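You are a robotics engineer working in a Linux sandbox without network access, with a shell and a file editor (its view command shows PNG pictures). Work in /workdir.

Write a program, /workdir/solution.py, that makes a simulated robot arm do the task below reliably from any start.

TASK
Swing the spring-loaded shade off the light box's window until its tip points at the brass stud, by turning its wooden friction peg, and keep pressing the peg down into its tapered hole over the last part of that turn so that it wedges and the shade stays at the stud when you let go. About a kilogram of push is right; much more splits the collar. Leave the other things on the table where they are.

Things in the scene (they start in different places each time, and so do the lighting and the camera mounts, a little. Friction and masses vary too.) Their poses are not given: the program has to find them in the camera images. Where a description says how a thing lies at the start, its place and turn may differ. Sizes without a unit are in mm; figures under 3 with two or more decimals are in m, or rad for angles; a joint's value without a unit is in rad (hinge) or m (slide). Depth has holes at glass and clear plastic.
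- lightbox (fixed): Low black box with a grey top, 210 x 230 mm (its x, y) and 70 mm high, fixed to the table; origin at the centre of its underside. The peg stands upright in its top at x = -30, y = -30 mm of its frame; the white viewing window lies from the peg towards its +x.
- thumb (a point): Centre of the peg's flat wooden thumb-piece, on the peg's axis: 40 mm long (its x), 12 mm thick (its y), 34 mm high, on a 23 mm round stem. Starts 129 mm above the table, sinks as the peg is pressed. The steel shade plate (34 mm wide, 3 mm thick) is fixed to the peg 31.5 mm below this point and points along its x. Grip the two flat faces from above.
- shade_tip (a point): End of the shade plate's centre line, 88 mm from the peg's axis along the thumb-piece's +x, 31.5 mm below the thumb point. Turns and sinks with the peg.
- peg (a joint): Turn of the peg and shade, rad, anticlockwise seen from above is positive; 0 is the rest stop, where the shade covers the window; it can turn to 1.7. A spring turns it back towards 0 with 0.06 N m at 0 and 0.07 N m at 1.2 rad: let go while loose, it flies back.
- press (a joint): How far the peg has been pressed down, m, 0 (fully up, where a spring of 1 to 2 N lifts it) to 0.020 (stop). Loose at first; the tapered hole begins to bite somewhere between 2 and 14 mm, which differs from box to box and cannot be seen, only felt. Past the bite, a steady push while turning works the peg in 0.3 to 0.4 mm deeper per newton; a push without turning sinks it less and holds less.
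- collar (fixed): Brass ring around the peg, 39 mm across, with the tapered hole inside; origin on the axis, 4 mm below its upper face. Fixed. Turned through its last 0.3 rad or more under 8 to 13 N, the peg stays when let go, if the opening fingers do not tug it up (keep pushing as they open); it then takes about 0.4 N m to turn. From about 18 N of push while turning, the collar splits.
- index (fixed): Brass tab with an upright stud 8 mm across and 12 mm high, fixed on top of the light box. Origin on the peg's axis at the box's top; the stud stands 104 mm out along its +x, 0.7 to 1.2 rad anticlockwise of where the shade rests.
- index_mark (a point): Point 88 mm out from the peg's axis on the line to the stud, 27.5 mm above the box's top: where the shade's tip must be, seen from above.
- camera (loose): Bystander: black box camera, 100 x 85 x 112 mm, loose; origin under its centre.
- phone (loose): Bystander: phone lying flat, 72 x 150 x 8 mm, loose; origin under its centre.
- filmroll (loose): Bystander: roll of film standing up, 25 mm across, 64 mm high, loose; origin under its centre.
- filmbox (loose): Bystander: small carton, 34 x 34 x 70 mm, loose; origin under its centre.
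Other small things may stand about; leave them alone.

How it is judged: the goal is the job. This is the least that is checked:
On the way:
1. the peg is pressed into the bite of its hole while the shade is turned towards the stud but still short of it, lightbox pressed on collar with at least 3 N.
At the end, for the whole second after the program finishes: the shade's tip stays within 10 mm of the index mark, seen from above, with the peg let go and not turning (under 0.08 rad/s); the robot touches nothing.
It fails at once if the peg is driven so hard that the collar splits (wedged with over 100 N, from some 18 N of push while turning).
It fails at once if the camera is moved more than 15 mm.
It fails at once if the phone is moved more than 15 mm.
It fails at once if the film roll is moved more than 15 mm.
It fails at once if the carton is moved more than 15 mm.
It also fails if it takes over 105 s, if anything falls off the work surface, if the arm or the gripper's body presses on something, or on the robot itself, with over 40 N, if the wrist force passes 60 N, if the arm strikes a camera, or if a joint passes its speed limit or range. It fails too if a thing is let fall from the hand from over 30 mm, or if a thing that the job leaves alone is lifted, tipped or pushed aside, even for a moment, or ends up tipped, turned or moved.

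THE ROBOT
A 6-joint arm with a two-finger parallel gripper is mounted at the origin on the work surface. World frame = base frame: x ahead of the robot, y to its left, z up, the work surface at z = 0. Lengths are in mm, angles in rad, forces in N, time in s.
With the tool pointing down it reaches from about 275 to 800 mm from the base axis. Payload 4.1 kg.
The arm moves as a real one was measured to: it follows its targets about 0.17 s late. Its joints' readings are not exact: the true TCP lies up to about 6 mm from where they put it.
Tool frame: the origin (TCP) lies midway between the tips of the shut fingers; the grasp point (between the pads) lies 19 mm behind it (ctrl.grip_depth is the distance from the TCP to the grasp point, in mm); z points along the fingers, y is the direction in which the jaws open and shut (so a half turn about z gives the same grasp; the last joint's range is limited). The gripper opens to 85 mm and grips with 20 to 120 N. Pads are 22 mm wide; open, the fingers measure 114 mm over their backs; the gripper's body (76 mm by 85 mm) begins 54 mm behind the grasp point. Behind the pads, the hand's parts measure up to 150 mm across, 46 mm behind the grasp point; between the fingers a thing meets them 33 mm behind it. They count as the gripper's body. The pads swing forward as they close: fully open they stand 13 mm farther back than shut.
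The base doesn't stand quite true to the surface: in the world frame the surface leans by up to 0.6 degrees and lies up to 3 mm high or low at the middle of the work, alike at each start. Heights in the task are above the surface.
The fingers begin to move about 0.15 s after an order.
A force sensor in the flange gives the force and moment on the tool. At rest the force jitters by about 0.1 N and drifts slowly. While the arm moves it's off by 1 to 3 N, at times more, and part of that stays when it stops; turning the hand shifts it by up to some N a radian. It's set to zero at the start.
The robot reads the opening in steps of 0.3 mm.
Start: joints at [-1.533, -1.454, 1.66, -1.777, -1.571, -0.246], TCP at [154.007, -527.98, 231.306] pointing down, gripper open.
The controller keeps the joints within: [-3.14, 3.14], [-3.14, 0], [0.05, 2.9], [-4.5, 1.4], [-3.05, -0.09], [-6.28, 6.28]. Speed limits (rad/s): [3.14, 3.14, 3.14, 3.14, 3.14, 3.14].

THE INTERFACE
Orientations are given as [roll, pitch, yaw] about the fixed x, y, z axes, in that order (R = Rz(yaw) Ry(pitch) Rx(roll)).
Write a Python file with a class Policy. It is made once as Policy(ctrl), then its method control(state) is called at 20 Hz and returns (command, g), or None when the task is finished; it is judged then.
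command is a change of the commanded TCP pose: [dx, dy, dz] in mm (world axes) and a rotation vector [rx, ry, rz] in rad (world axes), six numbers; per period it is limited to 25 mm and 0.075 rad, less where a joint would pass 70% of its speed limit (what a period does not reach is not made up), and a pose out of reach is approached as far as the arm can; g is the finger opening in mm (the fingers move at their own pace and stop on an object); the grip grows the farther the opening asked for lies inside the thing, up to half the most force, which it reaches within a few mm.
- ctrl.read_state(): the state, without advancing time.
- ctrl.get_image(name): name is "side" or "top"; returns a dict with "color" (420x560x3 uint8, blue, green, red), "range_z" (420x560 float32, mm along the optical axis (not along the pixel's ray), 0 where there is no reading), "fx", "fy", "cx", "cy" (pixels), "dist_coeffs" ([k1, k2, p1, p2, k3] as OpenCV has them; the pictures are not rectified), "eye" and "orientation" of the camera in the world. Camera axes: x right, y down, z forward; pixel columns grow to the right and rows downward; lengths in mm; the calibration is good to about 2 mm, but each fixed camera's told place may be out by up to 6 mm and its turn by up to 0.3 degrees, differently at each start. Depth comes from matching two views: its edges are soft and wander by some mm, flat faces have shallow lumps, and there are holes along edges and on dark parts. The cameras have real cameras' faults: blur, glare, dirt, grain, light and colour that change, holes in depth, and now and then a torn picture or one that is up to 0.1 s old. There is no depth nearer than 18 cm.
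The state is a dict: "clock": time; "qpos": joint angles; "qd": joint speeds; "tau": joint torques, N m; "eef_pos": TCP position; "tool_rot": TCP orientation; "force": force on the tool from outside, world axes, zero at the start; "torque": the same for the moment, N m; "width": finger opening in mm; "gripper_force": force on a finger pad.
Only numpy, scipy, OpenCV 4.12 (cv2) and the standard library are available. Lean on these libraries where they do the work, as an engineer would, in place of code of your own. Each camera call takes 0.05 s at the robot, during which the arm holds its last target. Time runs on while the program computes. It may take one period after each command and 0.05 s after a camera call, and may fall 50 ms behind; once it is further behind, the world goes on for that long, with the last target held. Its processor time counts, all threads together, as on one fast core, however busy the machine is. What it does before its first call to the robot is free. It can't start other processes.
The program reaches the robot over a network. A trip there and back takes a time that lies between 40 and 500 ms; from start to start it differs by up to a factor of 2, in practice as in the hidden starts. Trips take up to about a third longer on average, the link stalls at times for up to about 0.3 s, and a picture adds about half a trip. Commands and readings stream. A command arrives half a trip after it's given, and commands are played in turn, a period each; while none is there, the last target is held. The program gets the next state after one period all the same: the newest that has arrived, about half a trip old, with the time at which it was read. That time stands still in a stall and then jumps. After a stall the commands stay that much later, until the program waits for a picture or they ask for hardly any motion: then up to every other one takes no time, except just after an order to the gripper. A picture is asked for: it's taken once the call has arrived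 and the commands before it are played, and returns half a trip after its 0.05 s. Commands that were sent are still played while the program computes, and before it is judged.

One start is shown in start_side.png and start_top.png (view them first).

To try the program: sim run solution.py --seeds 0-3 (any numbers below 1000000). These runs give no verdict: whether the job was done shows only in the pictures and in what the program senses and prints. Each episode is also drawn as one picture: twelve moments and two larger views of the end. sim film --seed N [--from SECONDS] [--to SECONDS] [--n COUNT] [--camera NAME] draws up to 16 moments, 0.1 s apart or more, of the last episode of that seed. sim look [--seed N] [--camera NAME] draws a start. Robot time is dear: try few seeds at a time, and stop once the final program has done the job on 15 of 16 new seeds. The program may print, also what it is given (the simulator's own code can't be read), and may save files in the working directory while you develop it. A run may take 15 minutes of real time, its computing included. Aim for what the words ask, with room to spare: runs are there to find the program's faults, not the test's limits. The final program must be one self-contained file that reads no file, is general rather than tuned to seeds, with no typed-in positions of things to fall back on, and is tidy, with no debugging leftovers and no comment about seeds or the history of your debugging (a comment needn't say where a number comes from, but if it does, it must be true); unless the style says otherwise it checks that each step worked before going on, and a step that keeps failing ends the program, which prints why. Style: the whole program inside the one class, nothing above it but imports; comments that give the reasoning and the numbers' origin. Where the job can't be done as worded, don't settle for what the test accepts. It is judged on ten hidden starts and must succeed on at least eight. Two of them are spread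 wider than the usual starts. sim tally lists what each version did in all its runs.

View /workdir/start_side.png

View /workdir/start_top.png

```bash
cd /workdir; ls -la; sim --help; sim run --help; sim look --help; sim film --help; nproc; python3 -V
```

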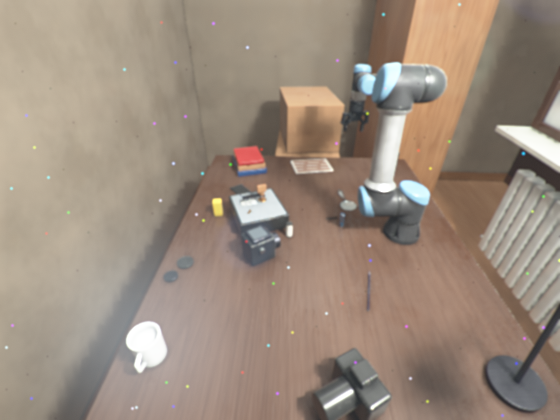

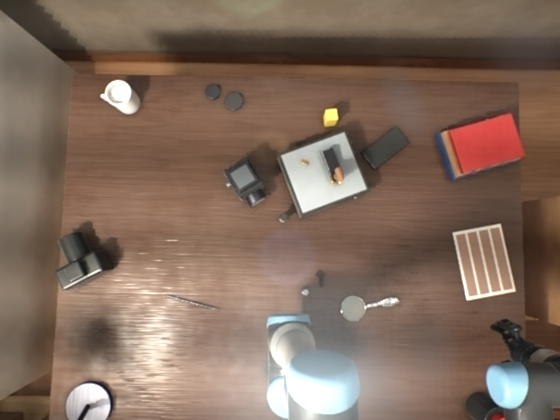

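```text
total 524
drwxr-xr-x  3 agent agent   4096 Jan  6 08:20 .
drwxr-xr-x 23 root  root    4096 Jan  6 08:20 ..
drwxr-xr-x  2 agent agent   4096 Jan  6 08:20 pics
-rw-r--r--  1 agent agent 251701 Jan  1  1970 start_side.png
-rw-r--r--  1 agent agent 268067 Jan  1  1970 start_top.png
usage: sim [-h] {run,look,film,tally} ...

positional arguments:
  {run,look,film,tally}

options:
  -h, --help            show this help message and exit
usage: sim run [-h] [--seeds SEEDS] [--film] program

positional arguments:
  program

options:
  -h, --help     show this help message and exit
  --seeds SEEDS
  --film
usage: sim look [-h] [--seed SEED] [--camera CAMERA]

options:
  -h, --help       show this help message and exit
  --seed SEED
  --camera CAMERA
usage: sim film [-h] [--seed SEED] [--from START] [--to STOP] [--n N]
                [--camera CAMERA]

options:
  -h, --help       show this help message and exit
  --seed SEED
  --from START
  --to STOP
  --n N
  --camera CAMERA
4
Python 3.13.15
```

```bash
cd /workdir; mkdir -p data dev; cat > dev/cap.py <<'E'
import numpy as np, pickle, time, os
class Policy:
    def __init__(s, ctrl):
        s.c=ctrl
    def control(s, st):
        print(st, s.c.grip_depth, [a for a in dir(s.c) if not a.startswith('_')])
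        ims={'top':[], 'side':[]}
        for k in range(4):
            ims['top'].append(s.c.get_image('top')); print(s.c.read_state()['clock'])
        for k in range(2):
            ims['side'].append(s.c.get_image('side'))
        n=len([f for f in os.listdir('/workdir/data') if f.startswith('cap')])
        pickle.dump((st,ims),open('/workdir/data/cap%d_%d.pkl'%(n,os.getpid()),'wb'))
        for k in ims: print({a:b for a,b in ims[k][0].items() if a not in('color','range_z')})
        return None
E
sim run dev/cap.py --seeds 0-5; ls data pics; sim tally
```

```text
seed 0: ran (4.24 s)
  peaks (forces smoothed over 0.04 s; joint_speed as a share of its limit): {'wrist_N': 0.02, 'joint_speed': 0.0}
  printed:
    {'clock': 0.0, 'qpos': array([-1.533096, -1.4535  ,  1.660008, -1.777296, -1.5708  , -0.246108]), 'qd': array([ 5.35268350e-05, -4.68931092e-04, -4.04355176e-04, -6.90611827e-04,
           -5.61563696e-04,  8.08756387e-05]), 'tau': array([-1.93200333e-01, -2.80322215e+01, -2.26366176e+01, -2.52937768e+00,
           -1.46640072e-02,  8.77740001e-03]), 'eef_pos': array([ 154.00858036, -527.97592992,  231.30185795]), 'tool_rot': array([ 3.14159112e+00,  8.97079868e-06, -1.28698800e+00]), 'force': array([0., 0., 0.]), 'torque': array([-7.12216829e-05, -1.00211183e-03,  6.06187869e-04]), 'gripper_force': 0.0, 'width': 85.488} 18.700000000000003 ['MotionError', 'get_image', 'grip_depth', 'read_state']
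    0.3417
    0.8333
    1.3417
    1.8
    {'fx': 384.8016666666667, 'fy': 384.8016666666667, 'cx': 279.5, 'cy': 209.5, 'dist_coeffs': array([-0.05,  0.06,  0.  ,  0.  ,  0.  ]), 'eye': array([ 386.64029242,   34.9290451 , 1233.76767748]), 'orientation': array([-3.04215178e+00, -5.39546631e-04, -1.57815158e+00])}
    {'fx': 293.25, 'fy': 293.25, 'cx': 289.5, 'cy': 216.25, 'dist_coeffs': array([-0.0305,  0.    ,  0.    ,  0.    ,  0.    ]), 'eye': array([488.30471126, 948.41305303, 784.30286282]), 'orientation': array([-2.21644251, -0.00994498, -3.1200627 ])}
seed 1: ran (3.43 s)
  peaks (forces smoothed over 0.04 s; joint_speed as a share of its limit): {'wrist_N': 0.02, 'joint_speed': 0.0}
  printed:
    {'clock': 0.0, 'qpos': array([-1.533096, -1.4535  ,  1.659996, -1.777296, -1.5708  , -0.246096]), 'qd': array([-0.00046923, -0.00010042, -0.00029286, -0.00040745,  0.00089311,
            0.00074048]), 'tau': array([-1.88476738e-01, -2.80607851e+01, -2.26258367e+01, -2.52614282e+00,
            9.40637926e-03,  2.03489147e-02]), 'eef_pos': array([ 154.00874037, -527.9801722 ,  231.307662  ]), 'tool_rot': array([ 3.14158820e+00, -2.66767054e-06, -1.28700000e+00]), 'force': array([0., 0., 0.]), 'torque': array([0.01161505, 0.00774292, 0.00437668]), 'gripper_force': 0.0, 'width': 85.488} 18.700000000000003 ['MotionError', 'get_image', 'grip_depth', 'read_state']
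    0.25
    0.6
    0.95
    1.2917
    {'fx': 384.8016666666667, 'fy': 384.8016666666667, 'cx': 279.5, 'cy': 209.5, 'dist_coeffs': array([-0.05,  0.06,  0.  ,  0.  ,  0.  ]), 'eye': array([ 368.99345569,   45.47107086, 1254.72460227]), 'orientation': array([-3.03262208,  0.00438592, -1.59087191])}
    {'fx': 293.25, 'fy': 293.25, 'cx': 289.5, 'cy': 216.25, 'dist_coeffs': array([-0.0305,  0.    ,  0.    ,  0.    ,  0.    ]), 'eye': array([487.77470513, 962.72099905, 798.73878442]), 'orientation': array([-2.22440161,  0.02427975,  3.13307034])}
seed 2: ran (3.68 s)
  peaks (forces smoothed over 0.04 s; joint_speed as a share of its limit): {'wrist_N': 0.02, 'joint_speed': 0.0}
  printed:
    {'clock': 0.0, 'qpos': array([-1.533096, -1.4535  ,  1.659996, -1.777296, -1.5708  , -0.246096]), 'qd': array([-0.0005635 , -0.0005724 ,  0.0008334 , -0.00010324,  0.00052682,
           -0.00047498]), 'tau': array([-1.93122082e-01, -2.80799858e+01, -2.26374688e+01, -2.52981192e+00,
           -1.26875056e-02, -1.56261886e-02]), 'eef_pos': array([ 154.00874037, -527.9801722 ,  231.307662  ]), 'tool_rot': array([ 3.14158820e+00, -2.66767054e-06, -1.28700000e+00]), 'force': array([0., 0., 0.]), 'torque': array([-0.0001783 ,  0.00168741,  0.00127247]), 'gripper_force': 0.0, 'width': 85.488} 18.700000000000003 ['MotionError', 'get_image', 'grip_depth', 'read_state']
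    0.275
    0.6333
    1.0083
    1.45
    {'fx': 384.8016666666667, 'fy': 384.8016666666667, 'cx': 279.5, 'cy': 209.5, 'dist_coeffs': array([-0.05,  0.06,  0.  ,  0.  ,  0.  ]), 'eye': array([ 380.38692388,   62.41859035, 1260.13512104]), 'orientation': array([-3.03742861, -0.02477684, -1.55639804])}
    {'fx': 293.25, 'fy': 293.25, 'cx': 289.5, 'cy': 216.25, 'dist_coeffs': array([-0.0305,  0.    ,  0.    ,  0.    ,  0.    ]), 'eye': array([483.90238373, 966.62064804, 820.47565398]), 'orientation': array([-2.22991268,  0.00417939, -3.11048505])}
seed 3: ran (4.69 s)
  peaks (forces smoothed over 0.04 s; joint_speed as a share of its limit): {'wrist_N': 0.02, 'joint_speed': 0.0}
  printed:
    {'clock': 0.0, 'qpos': array([-1.533096, -1.4535  ,  1.659996, -1.777296, -1.5708  , -0.246096]), 'qd': array([-6.87995678e-04,  1.44022675e-04,  4.35404387e-04,  4.72380609e-05,
           -8.05757403e-05, -2.97455746e-04]), 'tau': array([-2.11353234e-01, -2.81122449e+01, -2.26423761e+01, -2.50537419e+00,
           -2.40861944e-03, -3.05930246e-03]), 'eef_pos': array([ 154.00874037, -527.9801722 ,  231.307662  ]), 'tool_rot': array([ 3.14158820e+00, -2.66767054e-06, -1.28700000e+00]), 'force': array([0., 0., 0.]), 'torque': array([-0.00914388,  0.00143218,  0.00697061]), 'gripper_force': 0.0, 'width': 85.488} 18.700000000000003 ['MotionError', 'get_image', 'grip_depth', 'read_state']
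    0.4167
    0.975
    1.55
    2.125
    {'fx': 384.8016666666667, 'fy': 384.8016666666667, 'cx': 279.5, 'cy': 209.5, 'dist_coeffs': array([-0.05,  0.06,  0.  ,  0.  ,  0.  ]), 'eye': array([ 393.41032985,   45.61896971, 1261.10836329]), 'orientation': array([-3.06721478,  0.00984687, -1.54734625])}
    {'fx': 293.25, 'fy': 293.25, 'cx': 289.5, 'cy': 216.25, 'dist_coeffs': array([-0.0305,  0.    ,  0.    ,  0.    ,  0.    ]), 'eye': array([467.84682936, 972.26646393, 784.89596061]), 'orientation': array([-2.18815380e+00, -3.90311685e-04, -3.12269234e+00])}
seed 4: ran (4.5 s)
  peaks (forces smoothed over 0.04 s; joint_speed as a share of its limit): {'wrist_N': 0.02, 'joint_speed': 0.0}
  printed:
    {'clock': 0.0, 'qpos': array([-1.533096, -1.4535  ,  1.659996, -1.777296, -1.5708  , -0.246096]), 'qd': array([-4.07113578e-04, -5.46729034e-05,  1.37654668e-04, -7.13424360e-04,
           -2.80146561e-04,  2.60695912e-04]), 'tau': array([-1.96920855e-01, -2.80968866e+01, -2.26424737e+01, -2.52117384e+00,
           -3.21677889e-02, -1.18554046e-02]), 'eef_pos': array([ 154.00874037, -527.9801722 ,  231.307662  ]), 'tool_rot': array([ 3.14158820e+00, -2.66767054e-06, -1.28700000e+00]), 'force': array([0., 0., 0.]), 'torque': array([ 0.00162205, -0.00303378,  0.0141966 ]), 'gripper_force': 0.0, 'width': 85.488} 18.700000000000003 ['MotionError', 'get_image', 'grip_depth', 'read_state']
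    0.3583
    0.8417
    1.4083
    1.9167
    {'fx': 384.8016666666667, 'fy': 384.8016666666667, 'cx': 279.5, 'cy': 209.5, 'dist_coeffs': array([-0.05,  0.06,  0.  ,  0.  ,  0.  ]), 'eye': array([ 370.02685109,   32.36325267, 1258.1014273 ]), 'orientation': array([-3.02922331,  0.01607537, -1.55867907])}
    {'fx': 293.25, 'fy': 293.25, 'cx': 289.5, 'cy': 216.25, 'dist_coeffs': array([-0.0305,  0.    ,  0.    ,  0.    ,  0.    ]), 'eye': array([503.31020978, 935.55669802, 813.34659411]), 'orientation': array([-2.23307522e+00,  9.13317786e-04,  3.11280569e+00])}
seed 5: ran (4.17 s)
  peaks (forces smoothed over 0.04 s; joint_speed as a share of its limit): {'wrist_N': 0.02, 'joint_speed': 0.0}
  printed:
    {'clock': 0.0, 'qpos': array([-1.533096, -1.4535  ,  1.659996, -1.777308, -1.5708  , -0.246108]), 'qd': array([-1.19078957e-04,  5.64133036e-04, -1.58721649e-05, -1.05070473e-03,
            3.01747530e-04,  6.89898299e-05]), 'tau': array([-1.94766260e-01, -2.81368092e+01, -2.26642913e+01, -2.51113414e+00,
           -3.80140761e-02,  1.02054904e-02]), 'eef_pos': array([ 154.00886403, -527.98345066,  231.30886203]), 'tool_rot': array([ 3.14158527e+00, -1.43060328e-05, -1.28698800e+00]), 'force': array([0., 0., 0.]), 'torque': array([-0.01366268, -0.00480531, -0.00116562]), 'gripper_force': 0.0, 'width': 85.488} 18.700000000000003 ['MotionError', 'get_image', 'grip_depth', 'read_state']
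    0.4667
    0.925
    1.3667
    1.85
    {'fx': 384.8016666666667, 'fy': 384.8016666666667, 'cx': 279.5, 'cy': 209.5, 'dist_coeffs': array([-0.05,  0.06,  0.  ,  0.  ,  0.  ]), 'eye': array([ 379.00637311,   57.32709456, 1245.87045494]), 'orientation': array([-3.04674745, -0.01579338, -1.58709421])}
    {'fx': 293.25, 'fy': 293.25, 'cx': 289.5, 'cy': 216.25, 'dist_coeffs': array([-0.0305,  0.    ,  0.    ,  0.    ,  0.    ]), 'eye': array([470.76373179, 959.40217847, 804.06514296]), 'orientation': array([-2.20991718,  0.02870398, -3.13971921])}
6 run
data:
cap0_890.pkl
cap1_889.pkl
cap2_891.pkl
cap3_888.pkl
cap4_2142.pkl
cap5_2145.pkl

pics:
version 1, dev/cap.py: 6 runs, on seeds 0-5; peak wrist force 0 N, highest fall 0 mm, largest shift of a thing to be left alone 0 mm
The program as it stands hasn't run.
```

```bash
cd /workdir; cat > dev/view.py <<'E'
import numpy as np, pickle, glob, cv2
from scipy.spatial.transform import Rotation as Ro
def cloud(im):
    K=np.array([[im['fx'],0,im['cx']],[0,im['fy'],im['cy']],[0,0,1]])
    u,v=np.meshgrid(np.arange(560.),np.arange(420.))
    n=cv2.undistortPoints(np.stack([u,v],-1).reshape(-1,1,2),K,im['dist_coeffs']).reshape(420,560,2)
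    r=np.dstack([n,np.ones((420,560))])@Ro.from_euler('xyz',im['orientation']).as_matrix().T
    return im['eye']+r*im['range_z'][...,None]
rows=[]
for f in sorted(glob.glob('data/cap*')):
    st,ims=pickle.load(open(f,'rb'))
    im=ims['top'][0];P=cloud(im)
    m=((P[...,2]>60)&(P[...,2]<80)&(im['range_z']>0)&(im['color'].min(2)>120)).astype(np.uint8)
    n,l,s,c=cv2.connectedComponentsWithStats(m);k=1+s[1:,4].argmax();u,v=c[k].astype(int)
    print(f,im['eye'],P[v,u])
    cr=lambda a:cv2.resize(a[max(v-60,0):v+60,u-60:u+60],(480,480),interpolation=cv2.INTER_NEAREST)
    z=cv2.applyColorMap(np.clip((P[...,2]-40)*255/100,0,255).astype(np.uint8),cv2.COLORMAP_TURBO);z[im['range_z']==0]=0
    mean=np.median([i['color'] for i in ims['top']],0).astype(np.uint8)
    s=ims['side'][0]
    R=Ro.from_euler('xyz',s['orientation']).as_matrix();q=R.T@(P[v,u]-s['eye']);su,sv=int(q[0]/q[2]*s['fx']+s['cx']),int(q[1]/q[2]*s['fy']+s['cy'])
    rows.append(np.hstack([cr(im['color']),cr(mean),cr(z),cv2.resize(s['color'][sv-40:sv+40,su-40:su+40],(480,480),interpolation=cv2.INTER_NEAREST)]))
cv2.imwrite('pics/a.png',np.vstack(rows[:3]));cv2.imwrite('pics/b.png',np.vstack(rows[3:6]))
E
python3 dev/view.py
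```

View /workdir/pics/a.png

View /workdir/pics/b.png

```text
data/cap0_890.pkl [ 368.99345569   45.47107086 1254.72460227] [586.11281073 214.13129041  66.36983673]
data/cap1_889.pkl [ 393.41032985   45.61896971 1261.10836329] [587.01313904 -89.59611147  70.38430126]
data/cap2_891.pkl [ 386.64029242   34.9290451  1233.76767748] [619.90378609 -11.69498627  76.75102552]
data/cap3_888.pkl [ 380.38692388   62.41859035 1260.13512104] [ 450.22107182 -123.38358238   68.19087844]
data/cap4_2142.pkl [ 370.02685109   32.36325267 1258.1014273 ] [541.81757878  11.26925559  59.92857313]
data/cap5_2145.pkl [ 379.00637311   57.32709456 1245.87045494] [490.79616435 148.97693608  68.77980555]
```

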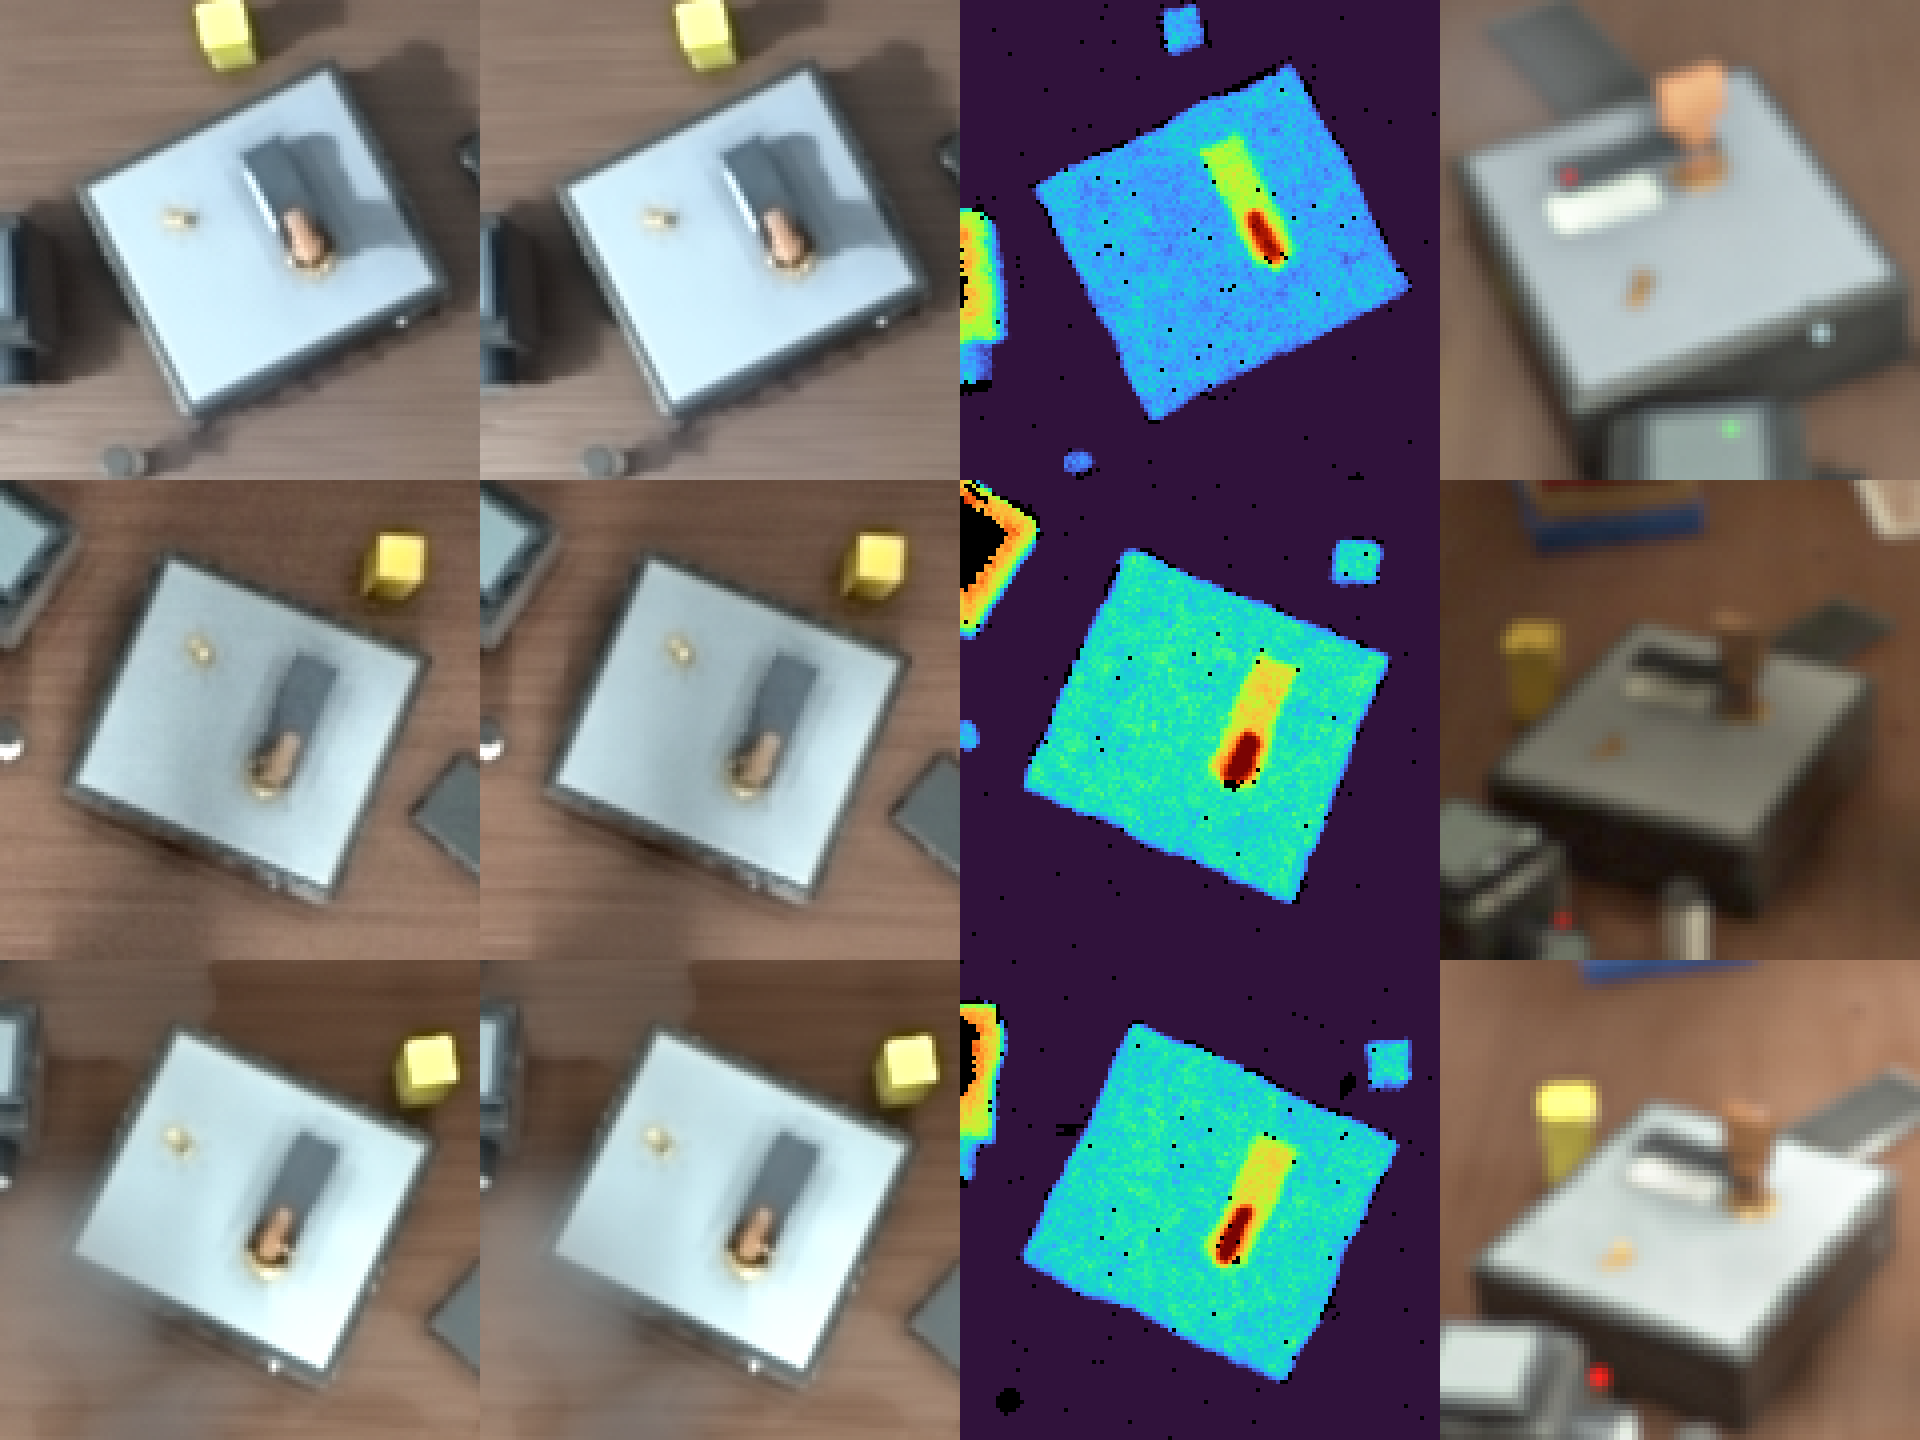

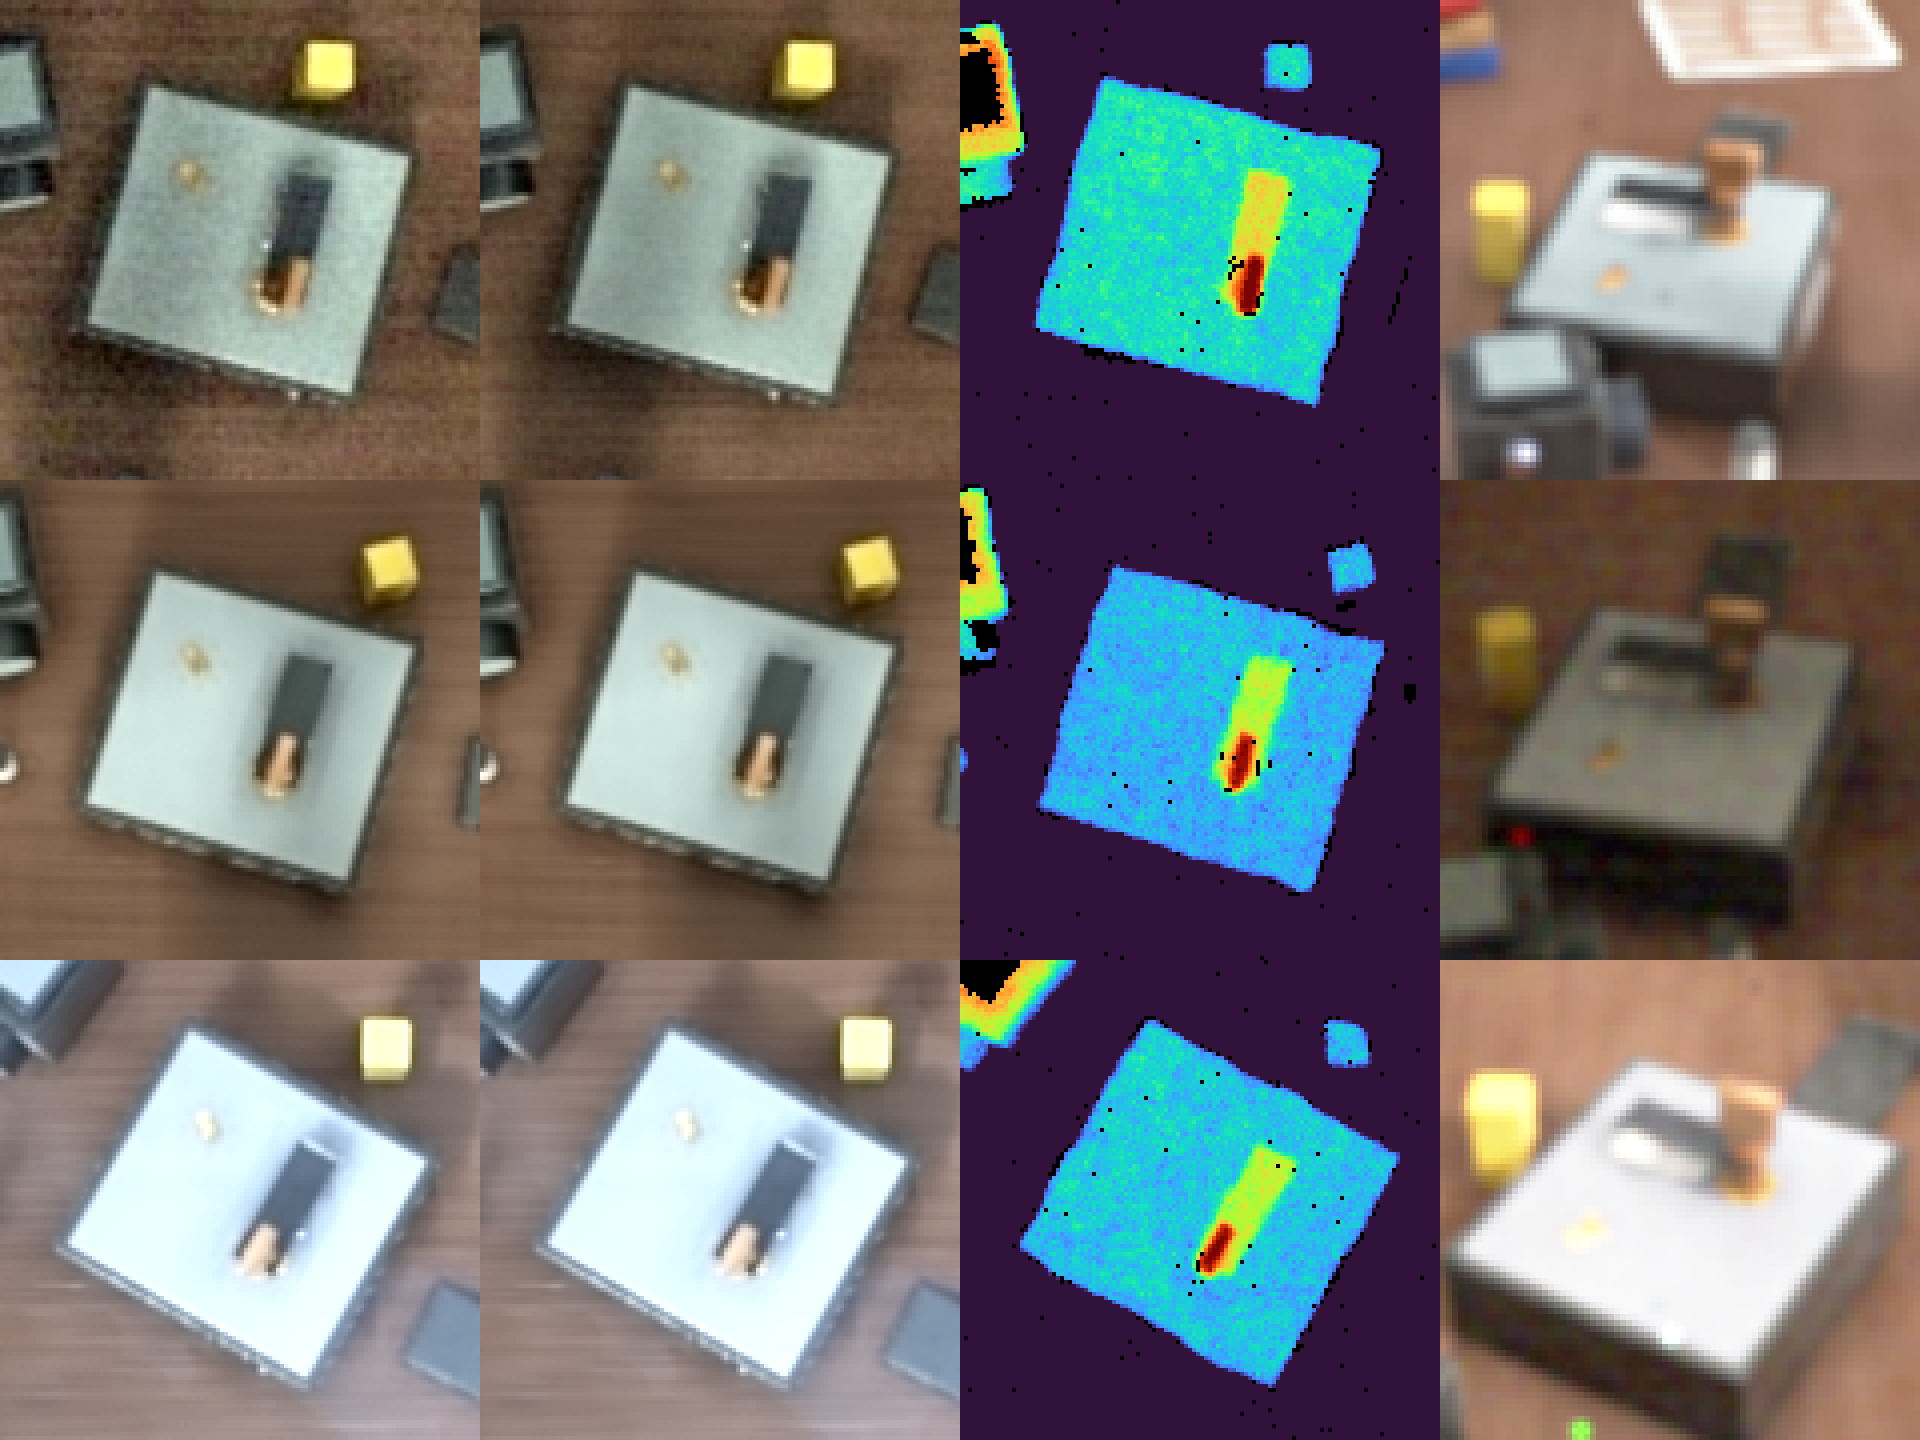

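```bash
cd /workdir; cat > dev/vis.py <<'E'
import cv2
import numpy as np
from scipy.ndimage import gaussian_filter1d
from scipy.optimize import least_squares
from scipy.spatial.transform import Rotation


class Policy:
    BOX_SIZE = np.array([210.0, 230.0])
    BOX_TOP = 70.0
    PEG_IN_BOX = np.array([-30.0, -30.0])
    THUMB_Z = 129.0
    SHADE_Z = 97.5
    SHADE_LENGTH = 88.0
    SHADE_WIDTH = 34.0
    STUD_RADIUS = 104.0
    STUD_HEIGHT = 12.0
#VIS
    @staticmethod
    def rot2(angle):
        c, s = np.cos(angle), np.sin(angle)
        return np.array([[c, -s], [s, c]])

    def make_view(self, shots):
        """Merge pictures of a still scene; medians drop grain, holes and torn frames."""
        cam = shots[0]
        colour = np.median([s["color"] for s in shots], axis=0).astype(np.float32)
        ranges = np.sort([s["range_z"] for s in shots], axis=0)
        valid = (ranges > 0).sum(axis=0)
        middle = np.minimum(len(shots) - valid + valid // 2, len(shots) - 1)
        depth = np.take_along_axis(ranges, middle[None], axis=0)[0]
        matrix = np.array([[cam["fx"], 0, cam["cx"]], [0, cam["fy"], cam["cy"]], [0, 0, 1]])
        turn = Rotation.from_euler("xyz", cam["orientation"])
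        eye, distortion = np.asarray(cam["eye"], float), np.asarray(cam["dist_coeffs"], float)
        pixels = np.indices(depth.shape, dtype=np.float32)[::-1].reshape(2, -1).T
        rays = cv2.undistortPoints(pixels[:, None].copy(), matrix, distortion)[:, 0]
        rays = np.column_stack([rays, np.ones(len(rays))]) @ turn.as_matrix().T
        cloud = (eye + rays * depth.reshape(-1, 1)).reshape(*depth.shape, 3)

        # Heights count from the table as this camera sees it, which cancels the
        # camera's own error in height and tilt. The fit's band shrinks to shed clutter.
        reach = np.hypot(cloud[..., 0], cloud[..., 1])
        points = cloud[(depth > 0) & (reach < 800) & (cloud[..., 0] > 0)][::7]
        plane = np.zeros(3)
        for band in (30, 12, 6):
            near = points[np.abs(points[:, 2] - points[:, :2] @ plane[:2] - plane[2]) < band]
            plane = np.linalg.lstsq(np.column_stack([near[:, :2], np.ones(len(near))]),
                                    near[:, 2], rcond=None)[0]
        height = np.where(depth > 0, cloud[..., 2] - cloud[..., :2] @ plane[:2] - plane[2], np.nan)
        return {"colour": colour, "grey": colour.mean(axis=2), "height": height.astype(np.float32),
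                "xy": cloud[..., :2], "matrix": matrix, "distortion": distortion,
                "rvec": turn.inv().as_rotvec(), "tvec": -turn.inv().apply(eye)}

    def sample(self, view, layer, origin, angle, xs, ys, z):
        """A layer of the view on the level grid xs by ys of a frame at (origin, angle, z)."""
        grid = np.stack(np.meshgrid(xs, ys, indexing="ij"), axis=-1).reshape(-1, 2)
        points = np.column_stack([origin + grid @ self.rot2(angle).T, np.full(len(grid), z)])
        pixels = cv2.projectPoints(points, view["rvec"], view["tvec"],
                                   view["matrix"], view["distortion"])[0]
        pixels = pixels.reshape(len(xs), len(ys), 2).astype(np.float32)
        return cv2.remap(view[layer], pixels, None, cv2.INTER_LINEAR,
                         borderMode=cv2.BORDER_REPLICATE)

    def find_box(self, view):
        """Peg axis and rest direction of the shade, or None."""
        # An opening of 5 pixels (15 mm) cuts thin bridges to neighbours of like height.
        level = (np.abs(view["height"] - self.BOX_TOP) < 12).astype(np.uint8)
        level = cv2.morphologyEx(level, cv2.MORPH_CLOSE, np.ones((2, 2), np.uint8))
        level = cv2.morphologyEx(level, cv2.MORPH_OPEN, np.ones((5, 5), np.uint8))
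        count, labels = cv2.connectedComponents(level)
        best = None
        for label in range(1, count):
            points = view["xy"][(labels == label) & np.isfinite(view["height"])]
            if len(points) < 1500:
                continue
            centre, size, degrees = cv2.minAreaRect(points.astype(np.float32))
            for quarter in range(4):
                yaw = np.radians(degrees) + quarter * np.pi / 2
                peg = centre + self.rot2(yaw) @ self.PEG_IN_BOX
                shade = self.sample(view, "height", peg, yaw, np.arange(35, 80, 3),
                                    np.arange(-9, 10, 3), self.SHADE_Z)
                share = np.mean(np.abs(shade - self.SHADE_Z) < 12)
                if share > 0.3 and (best is None or share > best[0]):
                    best = (share, np.array(centre), yaw)
        if best is None:
            return None
        _, centre, yaw = best
        for span in (16, 7):
            centre, yaw, fit = self.fit_edges(view, centre, yaw, span)
        self.fit = fit
        return centre + self.rot2(yaw) @ self.PEG_IN_BOX, yaw

    def fit_edges(self, view, centre, yaw, span):
        """Refine the box's pose on the step from its grey top to its black rim."""
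        across, along = np.arange(-span, span, 0.5), np.arange(-85.0, 86.0, 5.0)
        rows, offsets = [], []
        for side in range(4):
            half = self.BOX_SIZE[side % 2] / 2 - 4
            strip = self.sample(view, "grey", centre, yaw + side * np.pi / 2,
                                half + across, along, self.BOX_TOP)
            offsets.extend(across[gaussian_filter1d(strip, 3, axis=0, order=1).argmin(axis=0)])
            normal = self.rot2(side * np.pi / 2)[:, 0]
            rows.extend([*normal, -t, 1.0] for t in along)
        rows, offsets = np.array(rows), np.array(offsets)
        fit = least_squares(lambda p: rows @ p - offsets, np.zeros(4), loss="soft_l1", f_scale=0.5)
        return centre + self.rot2(yaw) @ fit.x[:2], yaw + fit.x[2], (fit.x, np.mean(np.abs(fit.fun) < 1.5))

    def find_stud(self, view, peg, yaw):
        """Turn from the rest direction to the stud, or None."""
        xs, ys = np.arange(10.0, 105.0), np.arange(40.0, 125.0)
        patch = self.sample(view, "colour", peg, yaw, xs, ys, self.BOX_TOP + self.STUD_HEIGHT / 2)
        x, y = np.meshgrid(xs, ys, indexing="ij")
        bearing = np.arctan2(y, x)
        yellow = 1 - patch[..., 0] / (patch[..., 1:].mean(axis=2) + 1)
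        yellow = cv2.GaussianBlur(yellow, (0, 0), 2) - cv2.GaussianBlur(yellow, (0, 0), 12)
        arc = (np.abs(np.hypot(x, y) - self.STUD_RADIUS) < 5) & (np.abs(bearing - 0.95) < 0.4)
        peak = np.argmax(np.where(arc, yellow, -np.inf))
        noise = 1.48 * np.median(np.abs(yellow[arc] - np.median(yellow[arc])))
        spot = np.hypot(x - x.flat[peak], y - y.flat[peak]) < 12
        weight = np.clip(yellow - 0.4 * yellow.flat[peak], 0, None) * spot
        self.dbg = (patch, yellow, yellow.flat[peak], noise, np.average(np.hypot(x,y), weights=weight))
        return np.average(bearing, weights=weight)
E
cat > dev/tv.py <<'E'
import sys,pickle,glob,time,cv2,numpy as np
sys.path.insert(0,'dev')
from vis import Policy
p=Policy();out=[]
for f in sorted(glob.glob('data/cap*')):
    st,ims=pickle.load(open(f,'rb'))
    t=time.time();v=p.make_view(ims['top']);peg,yaw=p.find_box(v);a=p.find_stud(v,peg,yaw)
    print(f,peg.round(1),round(yaw,3),round(a,3),p.fit[0].round(2),p.fit[1],np.round(p.dbg[2:],3),round(time.time()-t,2))
    for im in ims['top']:
        v1=p.make_view([im]);pg,y=p.find_box(v1);print('    ',pg.round(1),round(y,3),round(p.find_stud(v1,pg,y),3))
    g=np.arange(140,-100,-.5)
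    r=[]
    for z in (76,97.5,146):
        o=p.sample(v,'colour',peg,yaw,g,g,z).clip(0,255).astype(np.uint8).copy()
        P=lambda x,y:(int((140-y)*2),int((140-x)*2))
        if z==76: cv2.circle(o,P(104*np.cos(a),104*np.sin(a)),16,(0,0,255),1)
        if z==97.5: cv2.rectangle(o,P(0,17),P(88,-17),(0,0,255),1)
        if z==146: cv2.rectangle(o,P(-20,6),P(20,-6),(0,255,0),1)
        r.append(o[:360,:360])
    out.append(np.vstack(r))
cv2.imwrite('pics/a.png',np.hstack(out))
E
python3 dev/tv.py
```

View /workdir/pics/a.png

```text
data/cap0_890.pkl [576.6 158.9] 0.448 0.87 [-0.   -0.14  0.   -4.58] 0.9571428571428572 [1.40000e-01 1.90000e-02 1.06683e+02] 0.42
     [576.6 158.8] 0.448 0.871
     [576.6 158.9] 0.448 0.871
     [576.6 158.9] 0.448 0.87
     [576.6 158.9] 0.448 0.87
data/cap1_889.pkl [ 548.6 -111.7] 5.908 0.921 [ 0.02  0.03  0.   -4.44] 1.0 [1.55000e-01 2.20000e-02 1.08231e+02] 0.14
     [ 548.5 -111.6] 5.908 0.92
     [ 548.5 -111.7] 5.908 0.922
     [ 548.5 -111.6] 5.908 0.92
     [ 548.5 -111.6] 5.908 0.92
data/cap2_891.pkl [583.6 -32.7] 5.835 1.135 [ 0.07  0.02 -0.   -4.49] 1.0 [1.64000e-01 1.80000e-02 1.07364e+02] 0.14
     [583.6 -32.7] 5.836 1.134
     [583.6 -32.7] 5.836 1.135
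     [583.5 -32.6] 5.836 1.135
     [583.7 -32.7] 5.836 1.136
data/cap3_888.pkl [ 415.5 -151.3] 6.033 0.925 [ 0.13  0.13 -0.   -4.51] 1.0 [2.01000e-01 2.10000e-02 1.07201e+02] 0.14
     [ 415.6 -151. ] 6.032 0.922
     [ 415.6 -151.2] 6.033 0.923
     [ 415.5 -151.4] 6.032 0.927
     [ 415.6 -151.1] 6.032 0.928
data/cap4_2142.pkl [501.6 -16. ] 6.004 0.917 [ 0.17  0.08 -0.   -4.72] 1.0 [1.59000e-01 1.80000e-02 1.06936e+02] 0.13
     [501.7 -16. ] 6.005 0.916
     [501.6 -16. ] 6.004 0.917
     [501.7 -16. ] 6.005 0.917
     [501.6 -16. ] 6.005 0.917
data/cap5_2145.pkl [449.5 133.4] 5.761 0.908 [ 0.09  0.04  0.   -4.58] 0.9285714285714286 [9.60000e-02 1.40000e-02 1.07732e+02] 0.12
     [449.5 133.4] 5.761 0.909
     [449.5 133.4] 5.761 0.909
     [449.5 133.4] 5.761 0.908
     [449.4 133.4] 5.762 0.908
```

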